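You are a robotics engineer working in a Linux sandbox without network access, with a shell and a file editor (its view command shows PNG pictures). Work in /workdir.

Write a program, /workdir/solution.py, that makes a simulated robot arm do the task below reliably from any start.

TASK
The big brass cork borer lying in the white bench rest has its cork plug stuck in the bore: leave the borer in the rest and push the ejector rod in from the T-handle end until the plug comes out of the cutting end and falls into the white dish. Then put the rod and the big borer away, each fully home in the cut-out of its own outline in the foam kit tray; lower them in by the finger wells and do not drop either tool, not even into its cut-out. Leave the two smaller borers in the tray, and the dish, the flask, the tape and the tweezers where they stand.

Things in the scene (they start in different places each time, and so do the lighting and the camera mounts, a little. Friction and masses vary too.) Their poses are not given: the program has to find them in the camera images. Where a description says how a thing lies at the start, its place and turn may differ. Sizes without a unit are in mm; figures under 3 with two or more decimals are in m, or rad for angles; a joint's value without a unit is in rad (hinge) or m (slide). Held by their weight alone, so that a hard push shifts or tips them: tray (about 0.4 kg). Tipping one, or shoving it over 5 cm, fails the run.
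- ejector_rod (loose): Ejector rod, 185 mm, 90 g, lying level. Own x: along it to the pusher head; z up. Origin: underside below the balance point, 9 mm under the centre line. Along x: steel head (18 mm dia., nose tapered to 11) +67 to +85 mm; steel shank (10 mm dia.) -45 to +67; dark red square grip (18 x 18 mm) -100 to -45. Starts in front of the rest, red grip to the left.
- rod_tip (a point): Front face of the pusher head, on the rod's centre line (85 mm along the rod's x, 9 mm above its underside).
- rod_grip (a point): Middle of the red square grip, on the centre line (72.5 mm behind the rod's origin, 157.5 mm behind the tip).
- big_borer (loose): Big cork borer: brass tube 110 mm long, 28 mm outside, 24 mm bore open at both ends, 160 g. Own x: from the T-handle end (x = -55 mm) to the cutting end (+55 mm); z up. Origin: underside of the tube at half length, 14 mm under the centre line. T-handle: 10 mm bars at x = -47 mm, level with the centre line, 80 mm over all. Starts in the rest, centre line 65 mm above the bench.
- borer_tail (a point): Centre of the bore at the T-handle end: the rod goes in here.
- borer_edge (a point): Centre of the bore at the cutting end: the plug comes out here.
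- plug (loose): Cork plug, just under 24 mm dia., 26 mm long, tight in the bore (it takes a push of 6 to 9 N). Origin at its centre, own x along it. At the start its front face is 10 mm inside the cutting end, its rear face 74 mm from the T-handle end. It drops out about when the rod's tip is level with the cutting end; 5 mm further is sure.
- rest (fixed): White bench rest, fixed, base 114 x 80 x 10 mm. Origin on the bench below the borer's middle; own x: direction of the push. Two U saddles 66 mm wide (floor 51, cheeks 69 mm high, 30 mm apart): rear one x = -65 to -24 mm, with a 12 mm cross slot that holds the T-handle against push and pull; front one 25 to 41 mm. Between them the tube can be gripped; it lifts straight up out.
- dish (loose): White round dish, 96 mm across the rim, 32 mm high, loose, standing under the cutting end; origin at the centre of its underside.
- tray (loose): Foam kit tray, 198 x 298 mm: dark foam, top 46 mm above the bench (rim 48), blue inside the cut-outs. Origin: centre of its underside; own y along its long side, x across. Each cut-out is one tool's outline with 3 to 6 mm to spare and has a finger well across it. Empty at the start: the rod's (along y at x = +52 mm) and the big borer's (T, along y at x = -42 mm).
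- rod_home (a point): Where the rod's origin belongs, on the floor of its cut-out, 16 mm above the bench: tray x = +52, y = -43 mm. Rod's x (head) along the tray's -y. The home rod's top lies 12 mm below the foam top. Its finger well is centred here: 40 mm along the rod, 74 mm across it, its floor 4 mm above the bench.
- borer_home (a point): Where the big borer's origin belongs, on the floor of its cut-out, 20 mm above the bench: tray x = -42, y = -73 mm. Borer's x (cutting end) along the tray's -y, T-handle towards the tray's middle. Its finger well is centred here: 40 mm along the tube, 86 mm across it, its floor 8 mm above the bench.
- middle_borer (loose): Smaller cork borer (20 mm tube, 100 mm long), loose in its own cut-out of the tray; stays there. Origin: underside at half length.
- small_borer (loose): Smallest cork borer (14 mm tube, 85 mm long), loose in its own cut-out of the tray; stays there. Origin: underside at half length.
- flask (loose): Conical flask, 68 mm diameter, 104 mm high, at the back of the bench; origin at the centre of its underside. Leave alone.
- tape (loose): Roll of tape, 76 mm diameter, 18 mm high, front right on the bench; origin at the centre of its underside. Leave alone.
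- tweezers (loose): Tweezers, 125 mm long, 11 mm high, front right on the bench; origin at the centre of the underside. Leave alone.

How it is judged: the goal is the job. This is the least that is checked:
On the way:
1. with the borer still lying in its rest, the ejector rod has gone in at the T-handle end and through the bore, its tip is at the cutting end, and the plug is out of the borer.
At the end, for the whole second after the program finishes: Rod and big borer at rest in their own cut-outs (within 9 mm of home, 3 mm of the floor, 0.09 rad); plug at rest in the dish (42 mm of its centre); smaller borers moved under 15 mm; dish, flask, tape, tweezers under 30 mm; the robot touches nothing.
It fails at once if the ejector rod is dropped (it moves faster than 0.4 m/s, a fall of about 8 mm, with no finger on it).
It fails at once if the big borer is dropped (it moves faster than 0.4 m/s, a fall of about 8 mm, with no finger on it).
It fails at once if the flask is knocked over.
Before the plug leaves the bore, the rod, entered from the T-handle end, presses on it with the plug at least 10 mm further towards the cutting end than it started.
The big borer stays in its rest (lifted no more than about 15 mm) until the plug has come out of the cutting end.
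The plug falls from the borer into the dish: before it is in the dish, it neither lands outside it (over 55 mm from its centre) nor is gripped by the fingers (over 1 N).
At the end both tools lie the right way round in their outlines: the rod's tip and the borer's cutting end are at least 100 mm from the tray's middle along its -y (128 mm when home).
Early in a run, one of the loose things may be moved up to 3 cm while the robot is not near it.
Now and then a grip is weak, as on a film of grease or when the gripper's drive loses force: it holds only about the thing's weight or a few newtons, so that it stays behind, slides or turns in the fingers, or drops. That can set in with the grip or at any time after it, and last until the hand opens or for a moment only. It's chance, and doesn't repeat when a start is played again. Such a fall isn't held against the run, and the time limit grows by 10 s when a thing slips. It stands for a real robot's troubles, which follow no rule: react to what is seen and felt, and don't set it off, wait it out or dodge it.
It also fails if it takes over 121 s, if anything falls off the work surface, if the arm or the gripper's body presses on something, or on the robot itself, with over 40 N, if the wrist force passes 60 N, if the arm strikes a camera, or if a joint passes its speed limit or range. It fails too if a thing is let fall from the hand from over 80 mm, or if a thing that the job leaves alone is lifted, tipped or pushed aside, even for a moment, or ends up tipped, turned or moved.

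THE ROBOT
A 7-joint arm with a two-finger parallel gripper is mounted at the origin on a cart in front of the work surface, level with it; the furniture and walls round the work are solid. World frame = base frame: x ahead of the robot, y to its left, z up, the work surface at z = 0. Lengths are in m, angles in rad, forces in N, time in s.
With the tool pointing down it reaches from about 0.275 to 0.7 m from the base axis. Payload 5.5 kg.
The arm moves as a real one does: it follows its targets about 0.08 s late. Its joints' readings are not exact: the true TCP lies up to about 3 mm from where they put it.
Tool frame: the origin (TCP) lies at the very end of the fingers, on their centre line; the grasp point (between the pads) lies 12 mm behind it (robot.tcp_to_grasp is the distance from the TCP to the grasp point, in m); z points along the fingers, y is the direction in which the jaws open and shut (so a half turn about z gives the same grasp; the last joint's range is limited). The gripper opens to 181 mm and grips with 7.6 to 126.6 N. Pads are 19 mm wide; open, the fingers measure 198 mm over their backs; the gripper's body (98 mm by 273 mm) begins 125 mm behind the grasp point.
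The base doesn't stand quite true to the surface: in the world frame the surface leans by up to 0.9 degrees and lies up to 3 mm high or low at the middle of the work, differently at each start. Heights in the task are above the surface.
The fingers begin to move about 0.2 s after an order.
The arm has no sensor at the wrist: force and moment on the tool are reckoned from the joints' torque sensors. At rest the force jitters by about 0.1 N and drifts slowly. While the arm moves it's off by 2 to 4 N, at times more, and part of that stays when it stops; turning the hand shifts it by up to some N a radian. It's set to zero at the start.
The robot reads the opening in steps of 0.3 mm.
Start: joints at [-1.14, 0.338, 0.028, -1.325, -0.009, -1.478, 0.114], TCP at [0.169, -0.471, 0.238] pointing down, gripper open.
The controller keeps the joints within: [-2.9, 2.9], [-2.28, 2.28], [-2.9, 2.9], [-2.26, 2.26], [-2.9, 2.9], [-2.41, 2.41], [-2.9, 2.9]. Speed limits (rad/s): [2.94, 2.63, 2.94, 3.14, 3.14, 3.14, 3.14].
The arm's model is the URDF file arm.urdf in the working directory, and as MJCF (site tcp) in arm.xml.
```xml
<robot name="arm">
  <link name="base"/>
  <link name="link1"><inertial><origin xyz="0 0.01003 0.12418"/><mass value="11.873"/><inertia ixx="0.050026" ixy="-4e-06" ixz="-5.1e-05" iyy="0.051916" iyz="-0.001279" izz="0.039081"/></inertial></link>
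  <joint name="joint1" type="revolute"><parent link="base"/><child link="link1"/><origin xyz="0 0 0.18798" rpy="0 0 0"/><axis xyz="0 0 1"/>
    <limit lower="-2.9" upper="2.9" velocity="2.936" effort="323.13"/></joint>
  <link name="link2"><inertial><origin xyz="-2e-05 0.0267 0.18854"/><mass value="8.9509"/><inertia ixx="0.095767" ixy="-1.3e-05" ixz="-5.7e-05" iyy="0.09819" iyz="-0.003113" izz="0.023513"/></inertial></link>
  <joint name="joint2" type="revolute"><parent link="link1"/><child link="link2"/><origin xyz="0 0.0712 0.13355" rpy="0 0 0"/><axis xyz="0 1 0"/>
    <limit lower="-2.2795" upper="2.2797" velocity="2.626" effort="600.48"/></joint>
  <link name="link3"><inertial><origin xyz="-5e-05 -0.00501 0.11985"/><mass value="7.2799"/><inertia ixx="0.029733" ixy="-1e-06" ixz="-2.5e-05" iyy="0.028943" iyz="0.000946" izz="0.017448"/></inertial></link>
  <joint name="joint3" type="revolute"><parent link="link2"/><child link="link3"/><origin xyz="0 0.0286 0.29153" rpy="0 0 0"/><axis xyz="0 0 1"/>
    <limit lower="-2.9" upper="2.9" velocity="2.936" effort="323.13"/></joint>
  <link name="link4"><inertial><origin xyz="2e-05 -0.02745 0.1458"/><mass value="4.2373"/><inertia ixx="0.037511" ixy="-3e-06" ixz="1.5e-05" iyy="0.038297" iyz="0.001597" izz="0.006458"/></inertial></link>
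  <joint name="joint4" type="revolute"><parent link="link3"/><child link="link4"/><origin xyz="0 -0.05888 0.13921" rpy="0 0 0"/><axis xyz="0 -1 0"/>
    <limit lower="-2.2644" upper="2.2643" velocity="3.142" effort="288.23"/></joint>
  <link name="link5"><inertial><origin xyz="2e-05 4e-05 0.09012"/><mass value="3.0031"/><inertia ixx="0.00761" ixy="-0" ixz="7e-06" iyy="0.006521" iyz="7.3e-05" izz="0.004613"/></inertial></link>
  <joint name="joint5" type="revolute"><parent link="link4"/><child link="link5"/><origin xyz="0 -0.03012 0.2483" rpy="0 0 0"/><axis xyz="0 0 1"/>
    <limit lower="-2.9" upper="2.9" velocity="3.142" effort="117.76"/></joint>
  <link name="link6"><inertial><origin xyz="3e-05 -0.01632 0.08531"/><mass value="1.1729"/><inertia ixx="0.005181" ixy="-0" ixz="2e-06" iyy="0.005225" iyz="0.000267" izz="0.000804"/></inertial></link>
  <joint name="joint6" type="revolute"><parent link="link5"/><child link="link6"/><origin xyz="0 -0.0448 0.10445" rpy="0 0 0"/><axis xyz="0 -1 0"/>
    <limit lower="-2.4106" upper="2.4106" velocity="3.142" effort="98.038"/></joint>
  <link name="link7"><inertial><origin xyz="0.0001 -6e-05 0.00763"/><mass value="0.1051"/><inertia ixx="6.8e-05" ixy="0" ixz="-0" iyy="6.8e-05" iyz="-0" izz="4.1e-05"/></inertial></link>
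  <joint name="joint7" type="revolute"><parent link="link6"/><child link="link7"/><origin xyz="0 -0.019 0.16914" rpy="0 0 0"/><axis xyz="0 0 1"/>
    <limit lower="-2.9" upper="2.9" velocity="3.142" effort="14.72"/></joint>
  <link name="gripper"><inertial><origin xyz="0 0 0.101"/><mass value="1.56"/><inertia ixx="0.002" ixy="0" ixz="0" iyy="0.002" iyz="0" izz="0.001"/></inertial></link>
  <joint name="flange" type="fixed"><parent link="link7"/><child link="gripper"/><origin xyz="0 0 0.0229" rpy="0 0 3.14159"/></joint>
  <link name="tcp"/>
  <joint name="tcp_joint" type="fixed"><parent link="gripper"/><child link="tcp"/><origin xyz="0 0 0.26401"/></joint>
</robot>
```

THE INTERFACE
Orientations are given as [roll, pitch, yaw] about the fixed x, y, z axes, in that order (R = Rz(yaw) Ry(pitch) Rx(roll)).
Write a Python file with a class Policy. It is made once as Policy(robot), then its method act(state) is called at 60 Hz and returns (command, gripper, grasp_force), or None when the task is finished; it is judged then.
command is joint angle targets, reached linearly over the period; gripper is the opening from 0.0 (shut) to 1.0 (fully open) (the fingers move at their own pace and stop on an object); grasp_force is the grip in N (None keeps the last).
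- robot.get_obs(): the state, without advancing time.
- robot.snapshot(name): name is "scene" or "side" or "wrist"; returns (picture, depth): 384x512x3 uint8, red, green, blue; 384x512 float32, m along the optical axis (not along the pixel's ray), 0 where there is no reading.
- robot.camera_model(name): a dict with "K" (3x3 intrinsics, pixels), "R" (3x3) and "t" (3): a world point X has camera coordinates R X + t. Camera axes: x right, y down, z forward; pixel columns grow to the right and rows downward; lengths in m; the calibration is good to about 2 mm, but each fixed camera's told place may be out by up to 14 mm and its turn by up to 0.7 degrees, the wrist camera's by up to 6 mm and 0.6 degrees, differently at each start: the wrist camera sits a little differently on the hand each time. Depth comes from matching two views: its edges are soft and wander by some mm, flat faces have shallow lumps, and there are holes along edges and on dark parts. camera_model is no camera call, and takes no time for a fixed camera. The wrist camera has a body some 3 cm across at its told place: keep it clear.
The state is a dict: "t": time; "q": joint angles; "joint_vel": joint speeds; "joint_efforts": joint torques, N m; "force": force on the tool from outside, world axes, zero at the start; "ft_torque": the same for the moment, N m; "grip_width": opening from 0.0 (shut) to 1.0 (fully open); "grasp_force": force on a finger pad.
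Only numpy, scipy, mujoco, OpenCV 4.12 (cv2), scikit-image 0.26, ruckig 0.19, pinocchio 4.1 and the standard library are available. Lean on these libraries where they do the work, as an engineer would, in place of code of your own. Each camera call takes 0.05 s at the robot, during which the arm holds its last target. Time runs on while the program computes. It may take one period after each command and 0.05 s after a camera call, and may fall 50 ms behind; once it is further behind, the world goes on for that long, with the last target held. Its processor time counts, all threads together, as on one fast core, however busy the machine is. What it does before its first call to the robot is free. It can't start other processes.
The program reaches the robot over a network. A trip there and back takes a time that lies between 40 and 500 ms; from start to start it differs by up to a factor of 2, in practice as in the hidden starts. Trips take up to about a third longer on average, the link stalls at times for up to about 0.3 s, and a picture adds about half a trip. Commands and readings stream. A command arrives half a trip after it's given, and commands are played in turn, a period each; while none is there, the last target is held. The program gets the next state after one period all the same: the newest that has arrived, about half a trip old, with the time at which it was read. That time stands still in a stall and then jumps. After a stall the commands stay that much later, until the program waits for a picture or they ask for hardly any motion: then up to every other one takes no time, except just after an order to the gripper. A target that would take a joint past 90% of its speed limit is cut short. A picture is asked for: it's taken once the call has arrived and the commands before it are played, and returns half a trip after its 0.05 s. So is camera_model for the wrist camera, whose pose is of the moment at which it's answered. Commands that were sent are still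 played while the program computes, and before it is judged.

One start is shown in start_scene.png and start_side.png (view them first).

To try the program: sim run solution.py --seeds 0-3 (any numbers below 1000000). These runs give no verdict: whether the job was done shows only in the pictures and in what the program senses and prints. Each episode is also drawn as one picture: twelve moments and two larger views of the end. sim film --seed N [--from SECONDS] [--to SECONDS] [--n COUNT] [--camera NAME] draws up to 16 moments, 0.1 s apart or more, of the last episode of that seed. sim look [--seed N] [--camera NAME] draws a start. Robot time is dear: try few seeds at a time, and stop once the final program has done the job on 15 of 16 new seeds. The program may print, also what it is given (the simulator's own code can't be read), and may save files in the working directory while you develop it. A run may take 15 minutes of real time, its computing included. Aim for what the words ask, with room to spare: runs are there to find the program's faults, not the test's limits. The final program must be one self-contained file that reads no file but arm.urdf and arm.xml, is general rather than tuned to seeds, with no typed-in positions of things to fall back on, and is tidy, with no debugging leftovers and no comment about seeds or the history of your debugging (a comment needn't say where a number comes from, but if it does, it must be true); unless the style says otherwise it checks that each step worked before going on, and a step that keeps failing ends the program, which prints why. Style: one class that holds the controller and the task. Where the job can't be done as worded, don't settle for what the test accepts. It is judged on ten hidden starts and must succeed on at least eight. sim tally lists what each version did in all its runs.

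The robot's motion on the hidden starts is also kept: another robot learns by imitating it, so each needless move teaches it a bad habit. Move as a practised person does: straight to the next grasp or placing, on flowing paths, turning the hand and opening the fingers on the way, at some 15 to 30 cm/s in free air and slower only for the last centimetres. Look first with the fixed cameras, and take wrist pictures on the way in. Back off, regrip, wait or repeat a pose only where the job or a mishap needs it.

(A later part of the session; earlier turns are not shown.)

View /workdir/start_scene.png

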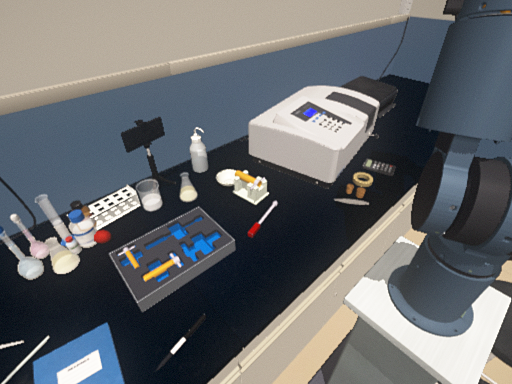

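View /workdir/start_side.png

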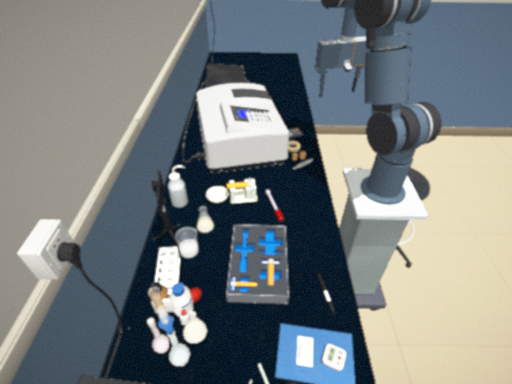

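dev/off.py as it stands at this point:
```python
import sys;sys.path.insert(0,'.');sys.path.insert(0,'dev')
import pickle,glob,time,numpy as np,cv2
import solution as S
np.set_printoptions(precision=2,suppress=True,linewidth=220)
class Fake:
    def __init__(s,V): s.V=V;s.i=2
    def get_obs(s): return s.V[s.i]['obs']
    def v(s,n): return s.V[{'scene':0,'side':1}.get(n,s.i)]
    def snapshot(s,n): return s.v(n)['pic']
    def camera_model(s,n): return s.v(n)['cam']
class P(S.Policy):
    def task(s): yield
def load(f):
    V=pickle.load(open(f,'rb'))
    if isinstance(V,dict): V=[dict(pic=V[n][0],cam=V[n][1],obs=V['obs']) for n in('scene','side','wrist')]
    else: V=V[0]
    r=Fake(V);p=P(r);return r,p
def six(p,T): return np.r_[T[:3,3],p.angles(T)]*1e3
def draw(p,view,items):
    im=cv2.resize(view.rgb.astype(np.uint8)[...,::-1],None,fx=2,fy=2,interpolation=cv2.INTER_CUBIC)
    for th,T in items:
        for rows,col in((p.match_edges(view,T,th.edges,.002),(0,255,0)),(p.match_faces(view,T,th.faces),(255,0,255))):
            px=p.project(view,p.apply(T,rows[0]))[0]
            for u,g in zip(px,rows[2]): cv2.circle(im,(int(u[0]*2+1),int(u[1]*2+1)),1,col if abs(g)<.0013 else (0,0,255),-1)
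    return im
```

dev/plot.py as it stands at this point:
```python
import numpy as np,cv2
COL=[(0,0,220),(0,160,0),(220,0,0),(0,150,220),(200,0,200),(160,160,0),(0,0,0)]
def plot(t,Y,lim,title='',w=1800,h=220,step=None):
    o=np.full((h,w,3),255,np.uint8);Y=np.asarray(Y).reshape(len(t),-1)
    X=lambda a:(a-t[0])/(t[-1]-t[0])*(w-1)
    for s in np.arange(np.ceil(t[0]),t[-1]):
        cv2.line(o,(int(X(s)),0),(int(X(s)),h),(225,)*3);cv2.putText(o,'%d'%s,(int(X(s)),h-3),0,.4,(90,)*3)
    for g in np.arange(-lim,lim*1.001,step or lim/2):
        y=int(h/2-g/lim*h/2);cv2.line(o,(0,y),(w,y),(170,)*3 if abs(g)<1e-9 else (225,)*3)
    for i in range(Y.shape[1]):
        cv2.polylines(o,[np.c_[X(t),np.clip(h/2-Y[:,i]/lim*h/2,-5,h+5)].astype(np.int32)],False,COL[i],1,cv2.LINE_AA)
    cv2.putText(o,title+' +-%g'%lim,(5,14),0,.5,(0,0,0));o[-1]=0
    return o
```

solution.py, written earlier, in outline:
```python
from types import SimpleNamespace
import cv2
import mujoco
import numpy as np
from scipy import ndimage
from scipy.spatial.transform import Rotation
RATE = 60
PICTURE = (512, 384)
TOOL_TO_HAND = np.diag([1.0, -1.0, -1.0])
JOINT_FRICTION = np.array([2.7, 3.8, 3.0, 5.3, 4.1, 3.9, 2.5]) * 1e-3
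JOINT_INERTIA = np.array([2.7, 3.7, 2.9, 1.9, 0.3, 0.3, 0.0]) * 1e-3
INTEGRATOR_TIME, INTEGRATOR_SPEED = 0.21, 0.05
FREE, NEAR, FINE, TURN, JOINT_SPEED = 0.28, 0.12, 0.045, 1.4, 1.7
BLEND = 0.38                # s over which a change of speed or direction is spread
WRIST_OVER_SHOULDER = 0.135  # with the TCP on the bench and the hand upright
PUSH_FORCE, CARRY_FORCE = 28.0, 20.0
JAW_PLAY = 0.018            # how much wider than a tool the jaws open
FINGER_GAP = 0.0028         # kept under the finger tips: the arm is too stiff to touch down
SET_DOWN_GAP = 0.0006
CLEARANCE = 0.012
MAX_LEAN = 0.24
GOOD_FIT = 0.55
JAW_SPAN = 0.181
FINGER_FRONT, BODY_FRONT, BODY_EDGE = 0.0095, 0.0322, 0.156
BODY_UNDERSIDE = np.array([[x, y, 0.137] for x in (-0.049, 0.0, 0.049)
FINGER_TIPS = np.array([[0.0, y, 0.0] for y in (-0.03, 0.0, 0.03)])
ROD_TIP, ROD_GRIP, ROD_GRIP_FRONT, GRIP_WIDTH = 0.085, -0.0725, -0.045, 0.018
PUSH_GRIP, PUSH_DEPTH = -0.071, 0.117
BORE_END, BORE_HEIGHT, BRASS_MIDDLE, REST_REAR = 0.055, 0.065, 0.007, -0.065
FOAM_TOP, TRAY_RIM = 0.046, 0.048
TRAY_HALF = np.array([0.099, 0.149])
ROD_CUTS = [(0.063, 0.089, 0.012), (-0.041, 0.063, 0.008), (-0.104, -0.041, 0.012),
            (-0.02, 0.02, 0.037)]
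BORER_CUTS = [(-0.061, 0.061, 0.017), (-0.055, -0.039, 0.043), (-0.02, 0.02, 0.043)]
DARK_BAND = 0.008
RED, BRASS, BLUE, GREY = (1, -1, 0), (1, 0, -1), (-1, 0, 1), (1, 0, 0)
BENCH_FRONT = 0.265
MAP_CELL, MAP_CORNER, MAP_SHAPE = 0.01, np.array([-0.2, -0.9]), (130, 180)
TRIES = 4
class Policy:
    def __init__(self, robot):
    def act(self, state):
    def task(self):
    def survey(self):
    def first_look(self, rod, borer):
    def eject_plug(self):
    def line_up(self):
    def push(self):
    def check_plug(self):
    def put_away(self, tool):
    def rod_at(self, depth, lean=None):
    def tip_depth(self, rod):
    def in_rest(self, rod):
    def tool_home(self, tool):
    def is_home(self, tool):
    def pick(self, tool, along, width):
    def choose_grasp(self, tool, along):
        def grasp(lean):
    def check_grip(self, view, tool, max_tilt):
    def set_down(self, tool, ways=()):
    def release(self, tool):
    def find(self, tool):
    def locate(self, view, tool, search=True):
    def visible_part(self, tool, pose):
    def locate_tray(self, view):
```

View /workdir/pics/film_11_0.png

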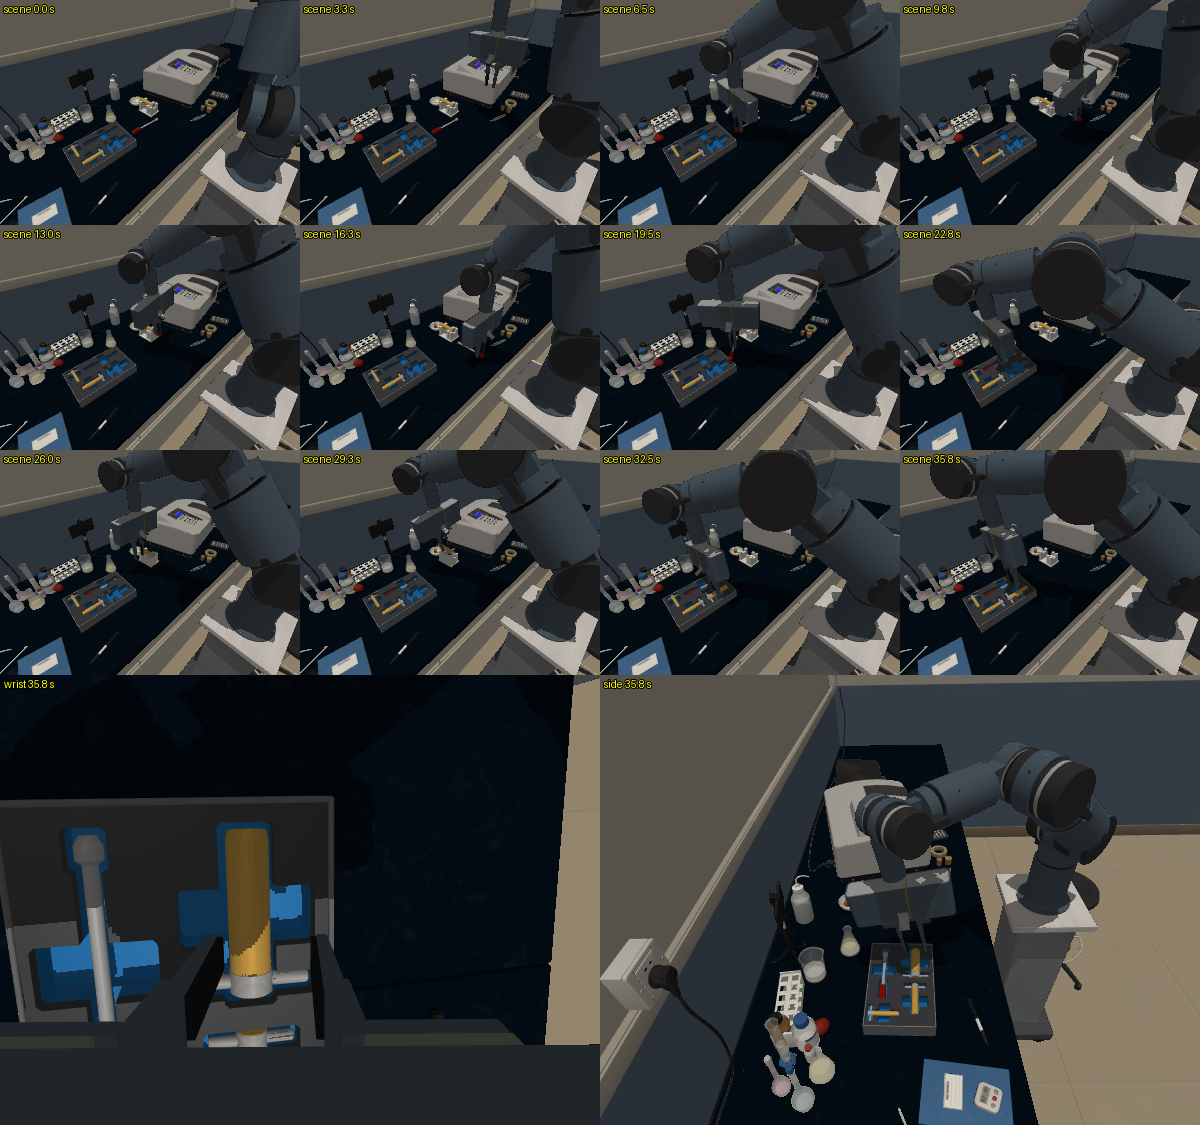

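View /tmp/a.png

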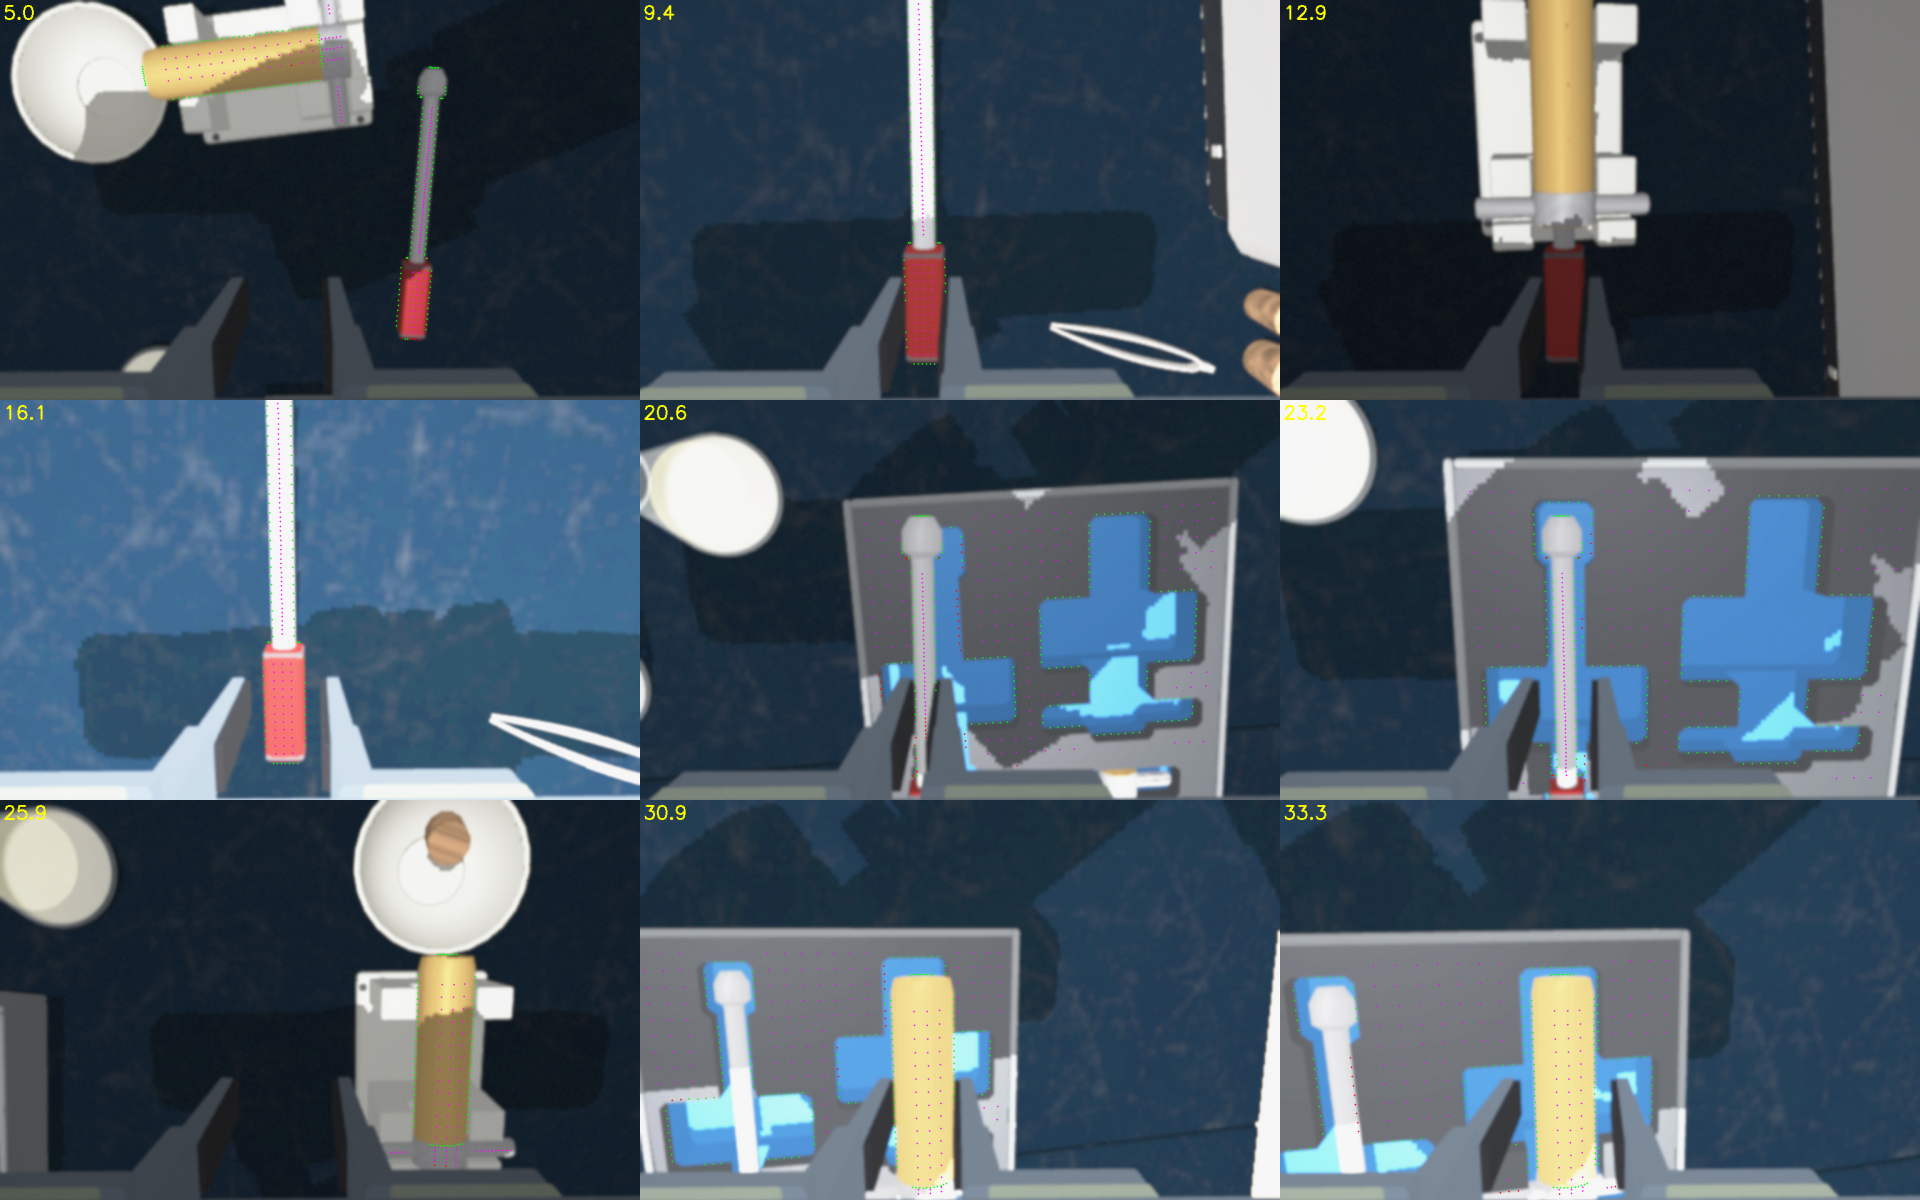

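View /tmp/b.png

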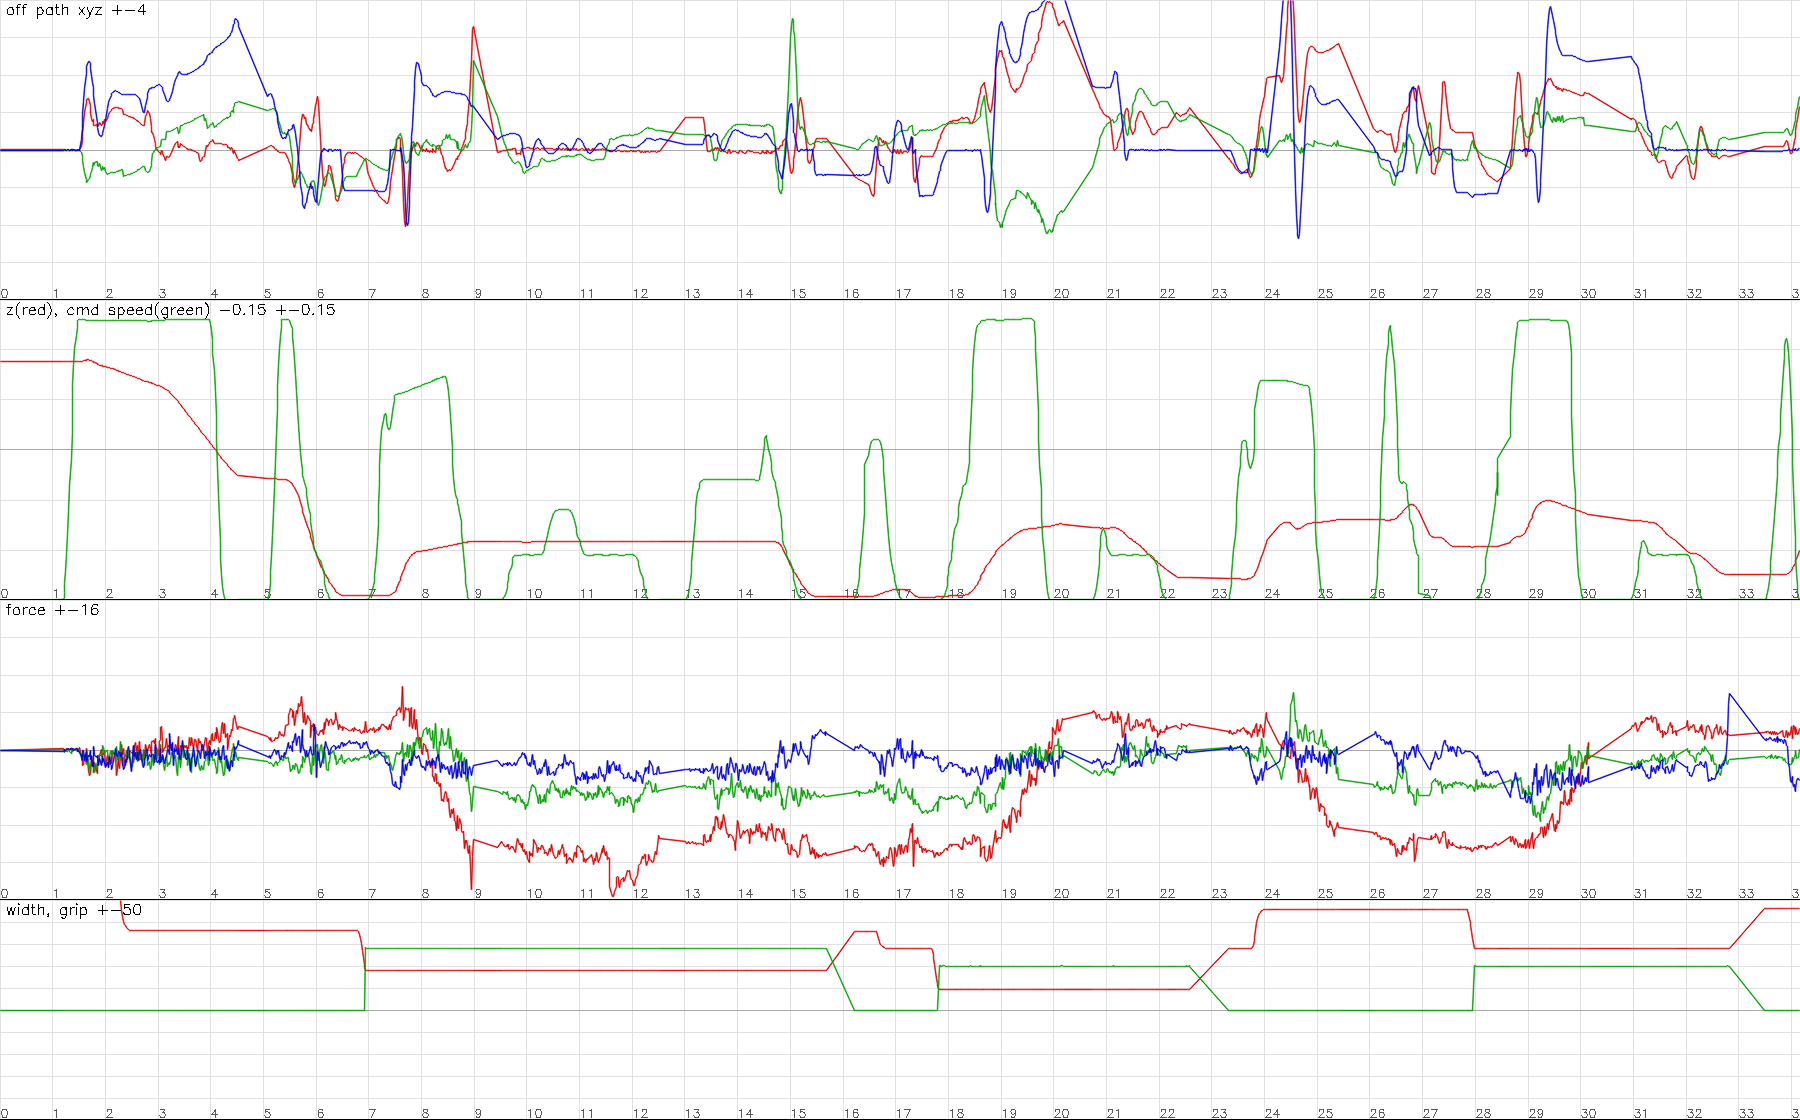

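```bash
cd /workdir; cat > /tmp/t5.py <<'E'
import sys;sys.path.insert(0,'dev')
from off import *
for dt in(0,.025,.05,.075,.1):
  o=[]
  for f in sorted(glob.glob('dev/s_*.pkl')):
    r,p=load(f);p.calibrate();N=[]
    for v in r.V[3:]:
        ob=v['obs'];view=p.make_view(*v['pic'],p.wrist_k,p.forward(ob['q']-dt*ob['joint_vel'])@p.mount);p.bench=p.find_bench(view);N.append(np.r_[p.bench[:2,2],p.bench_height((.55,.15))]*1e3)
    o.append(np.std(N,0))
    if dt in(0,.05) and '732' in f: print(np.array(N).T)
  print(dt,np.mean(o,0))
D=pickle.load(open(sorted(glob.glob('dev/r_*.pkl'))[-1],'rb'));L=D['log']
for v in D['V'][2:]: print('%.1f'%v['obs']['t'],v['obs']['joint_vel']*1e3)
from plot import plot
from scipy.signal import lfilter
t=np.array([l[0]['t'] for l in L]);Q=np.array([l[0]['q'] for l in L]);C=np.array([l[1] for l in L]);U=np.array([l[2][0] for l in L])-C
mv=[e[0] for e in D['ev'] if e[2]==('move',)]+[len(L)];E=np.zeros_like(Q);W=E.copy();UU=E.copy();a_=np.exp(-1/60/.06)
for a,b in zip(mv,mv[1:]):
    tc=np.arange(b-a)/60+t[a+1];R=lfilter([1-a_],[1,-a_],C[a:b]-C[a],axis=0)+C[a]
    at=lambda lag,R=R:np.stack([np.interp(t[a:b]-lag,tc,R[:,j]) for j in range(7)],1)
    lag=min(np.arange(0,.7,.002),key=lambda l:abs(at(l)-Q[a:b])[:,[0,5,6]].mean());E[a:b]=at(lag)-Q[a:b];W[a:b]=at(lag,np.gradient(R,axis=0)*60);UU[a:b]=at(lag,U[a:b])
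cv2.imwrite('/tmp/a.png',np.vstack([plot(t,np.c_[E[:,j]*1e3,W[:,j]*20,UU[:,j]*1e3],12,'j%d err, vel, ff'%(j+1),h=300,step=2) for j in(0,1,3,5)]))
E
python /tmp/t5.py
```

View /tmp/a.png

```text
[[  3.98   1.79   6.56   9.4   22.2    9.55  15.9    7.18   1.67]
 [  0.54  -0.45  -7.2  -11.92  -8.04 -12.92  -0.12  -0.75   0.41]
 [  1.28   1.17   1.6    2.26   2.72   2.08  -3.47  -0.24   0.46]]
0 [4.7  4.56 1.8 ]
0.025 [4.43 4.4  1.51]
[[  3.56   1.97   6.21   9.86  21.62   9.03  12.67   6.19   1.22]
 [  0.4   -0.34  -7.36 -11.89  -8.13 -12.84  -2.01  -0.72   0.11]
 [  1.34   1.12   1.81   2.26   2.68   2.36  -1.39  -0.14   0.83]]
0.05 [4.2  4.26 1.25]
0.075 [4.04 4.13 1.02]
0.1 [3.93 4.03 0.85]
5.0 [-0.7   1.13 -0.45 18.39  1.23 -1.52  0.24]
9.4 [ -2.71   1.12   0.     0.01 -21.21   0.42  -1.74]
12.9 [-0.53  0.12 -0.28 -0.4   1.   -1.11 -0.07]
16.1 [ 0.3   1.17 -1.89 -0.15 -1.13 -3.34  0.56]
20.6 [-2.3  -2.11  0.04  1.33  5.53  1.23  0.77]
23.2 [  0.82   1.33  -0.03 -10.55  -1.22 -17.03  -0.53]
25.9 [ -0.4   -0.17  -0.59 -18.25  -0.04   0.16  -0.42]
30.9 [ -0.27   0.37   0.1  -26.88  -1.78  -0.41   4.84]
33.3 [-0.85 -0.61  0.29 -0.59  0.78  4.37  0.24]
```

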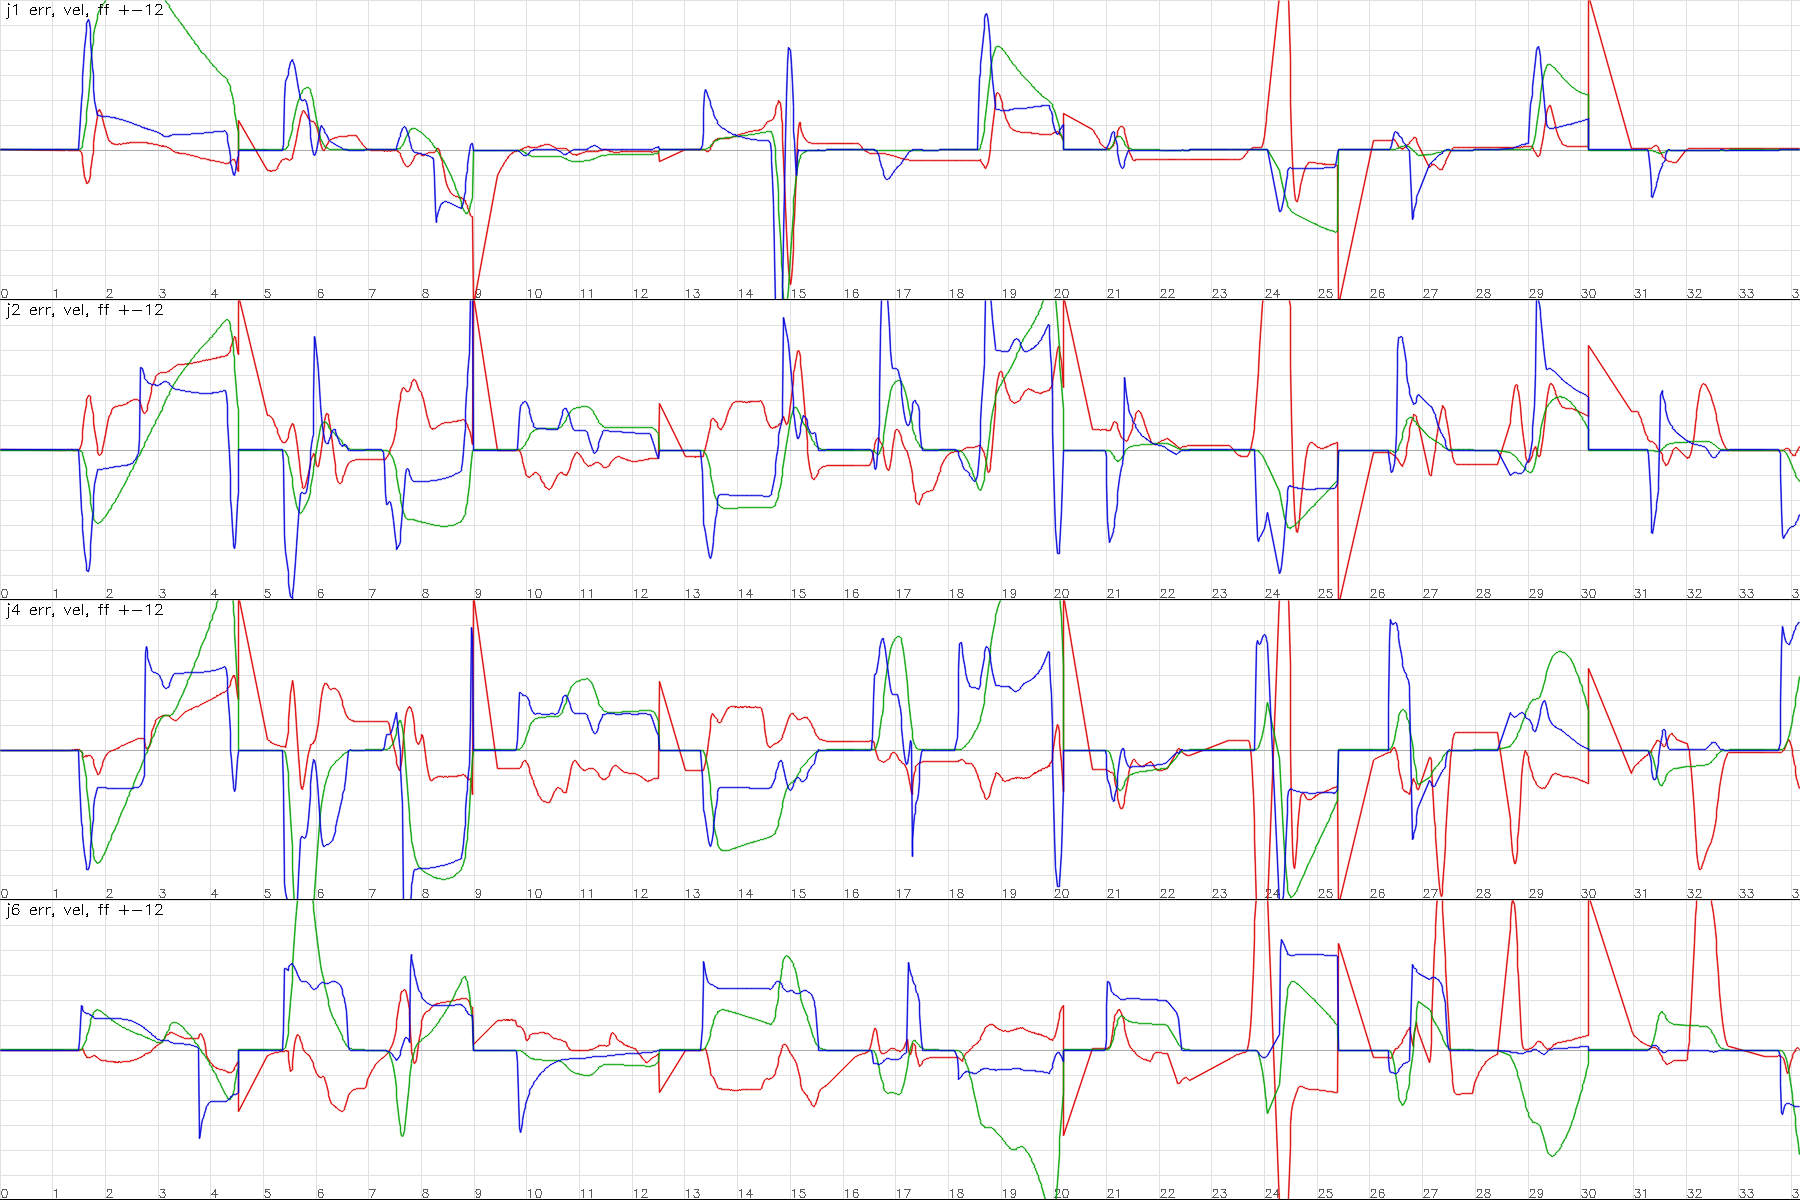

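```bash
cd /workdir; cat > /tmp/t6.py <<'E'
import sys;sys.path.insert(0,'dev')
from off import *
from solution import *
def cal(self,view,w,mode):
        seen = self.apply(np.linalg.inv(view.hand), view.points[view.depth > 0])
        x, y, z = seen.T
        body = seen[(z > BODY_EDGE + 0.012) & (abs(x - BODY_FRONT) < 0.01)][::11]
        fingers = seen[(z > 0.02) & (z < 0.055) & (abs(abs(y) - w / 2) < 0.018)&(abs(x)<.02)]
        ys=np.linspace(-0.075, 0.035, 300)
        if mode: ys=ys[(abs(ys)>w/2+.008)&(abs(ys)<w/2+.04)]
        edge = self.edges([(BODY_FRONT, s, BODY_EDGE) for s in ys],(0, 1, 0), (0, 0, -1), BLUE if mode else GREY)
        hand = self.frame((np.median(body[:, 0]) - BODY_FRONT, 0, 0))
        for tolerance in (0.004, 0.002, 0.001, 0.001, 0.0007, 0.0007, 0.0007, 0.0007):
            b, f = (self.apply(np.linalg.inv(hand), p) for p in (body, fingers))
            off_front, off_pad = f[:, 0] - FINGER_FRONT, abs(f[:, 1]) - w / 2
            on_pad = -off_pad > off_front
            normals = np.where(on_pad[:, None], np.outer(np.sign(f[:, 1]), (0, 1, 0)), (1, 0, 0))
            rows = [(b, np.tile((1, 0, 0), (len(b), 1)), b[:, 0] - BODY_FRONT),(f, normals, np.where(on_pad, off_pad, off_front))]
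            rows.append(self.match_edges(view, view.hand @ hand, edge, max(tolerance, 0.001)))
            hand = self.improve(hand, rows, tolerance, np.eye(4), (0.02,) * 6)
        return six(self,np.linalg.inv(hand)),rows[2]
ims=[];from plot import plot
for f in sorted(glob.glob('dev/[st]_*.pkl')):
    r,p=load(f);told=r.V[2]['cam'];p.wrist_k=told['K'];p.mount=np.linalg.inv(p.hand)@p.camera_pose(told);print(f)
    N=[]
    for r.i in((3,4,7) if f[4]=='s' else (3,3,5)): N.append(p.find_bench(p.wrist_view())[:2,2]*1e3)
    d=((N[0]+N[1])/2-N[2])/2;print('  from yaw pair: roll %.1f pitch %.1f'%(d[0],d[1]))
    r.i=2;a,rows=cal(p,p.wrist_view(),.181,0);print('  start',a);ims.append(plot(rows[0][:,1]*100,rows[2]*1e3,.4,f,w=900,h=200))
    for r.i in(3,4,5,6): a,rows=cal(p,p.wrist_view(),p.robot.get_obs()['grip_width']*.181,1);print('  near ',a)
    ims.append(plot(rows[0][:,1]*100,rows[2]*1e3,.4,'near',w=900,h=200))
cv2.imwrite('/tmp/a.png',np.vstack([np.hstack(ims[i:i+2]) for i in range(0,len(ims),2)]))
E
python /tmp/t6.py
```

View /tmp/a.png

```text
dev/s_181732.pkl
  from yaw pair: roll -2.6 pitch -0.9
  start [-2.03  1.63  5.58  9.12 -1.9  -4.21]
  near  [-2.05  1.19  5.32 -2.33 -1.95 -3.66]
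  near  [-1.89  1.61  5.8   8.5  -2.71 -4.07]
  near  [-2.03  1.26  5.25 -3.69 -2.02 -3.87]
  near  [-2.05  1.5   5.73  7.83 -1.8  -4.26]
dev/s_181742.pkl
  from yaw pair: roll 0.6 pitch 1.4
  start [-5.35  2.67  3.41  3.91  0.78  4.65]
  near  [-5.38  3.14  3.84 10.92  0.65  6.48]
  near  [-5.38  2.86  3.29  1.29  0.73  5.31]
  near  [-5.48  2.81  3.31  0.03  1.28  6.15]
  near  [-5.45  2.78  3.22 -1.32  1.09  6.44]
dev/s_181747.pkl
  from yaw pair: roll -3.7 pitch -0.7
  start [-0.19  2.86 -3.37  5.09 -2.35 -2.81]
  near  [-0.33  3.15 -3.37  2.24 -1.98 -0.02]
  near  [-0.25  2.96 -3.65 -5.   -2.38  0.21]
  near  [-0.21  3.22 -3.4   1.49 -2.54 -0.79]
  near  [-0.44  3.5  -3.12  6.79 -1.23 -0.9 ]
dev/t_189625.pkl
  from yaw pair: roll 3.7 pitch -4.0
  start [-0.05 -0.09 -0.71  0.43 -5.21 -3.48]
  near  [-0.34 -0.49 -0.76 -0.65 -3.49 -5.07]
  near  [-0.34 -0.7  -0.98 -8.71 -3.58 -4.04]
  near  [-0.42 -0.4  -0.73 -0.76 -3.02 -3.91]
  near  [-0.41 -0.43 -0.77 -0.75 -3.04 -4.84]
dev/t_189683.pkl
  from yaw pair: roll 6.1 pitch 0.3
  start [ 0.36 -0.23 -0.26  7.93 -0.01  5.96]
  near  [ 0.12  0.14 -0.21  9.61  1.47  5.3 ]
  near  [ 0.4   0.7  -0.12 15.39 -0.24  5.05]
  near  [ 0.38  0.45  0.01 18.08 -0.1   5.3 ]
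  near  [ 0.17  0.26 -0.07 14.01  1.15  6.2 ]
```

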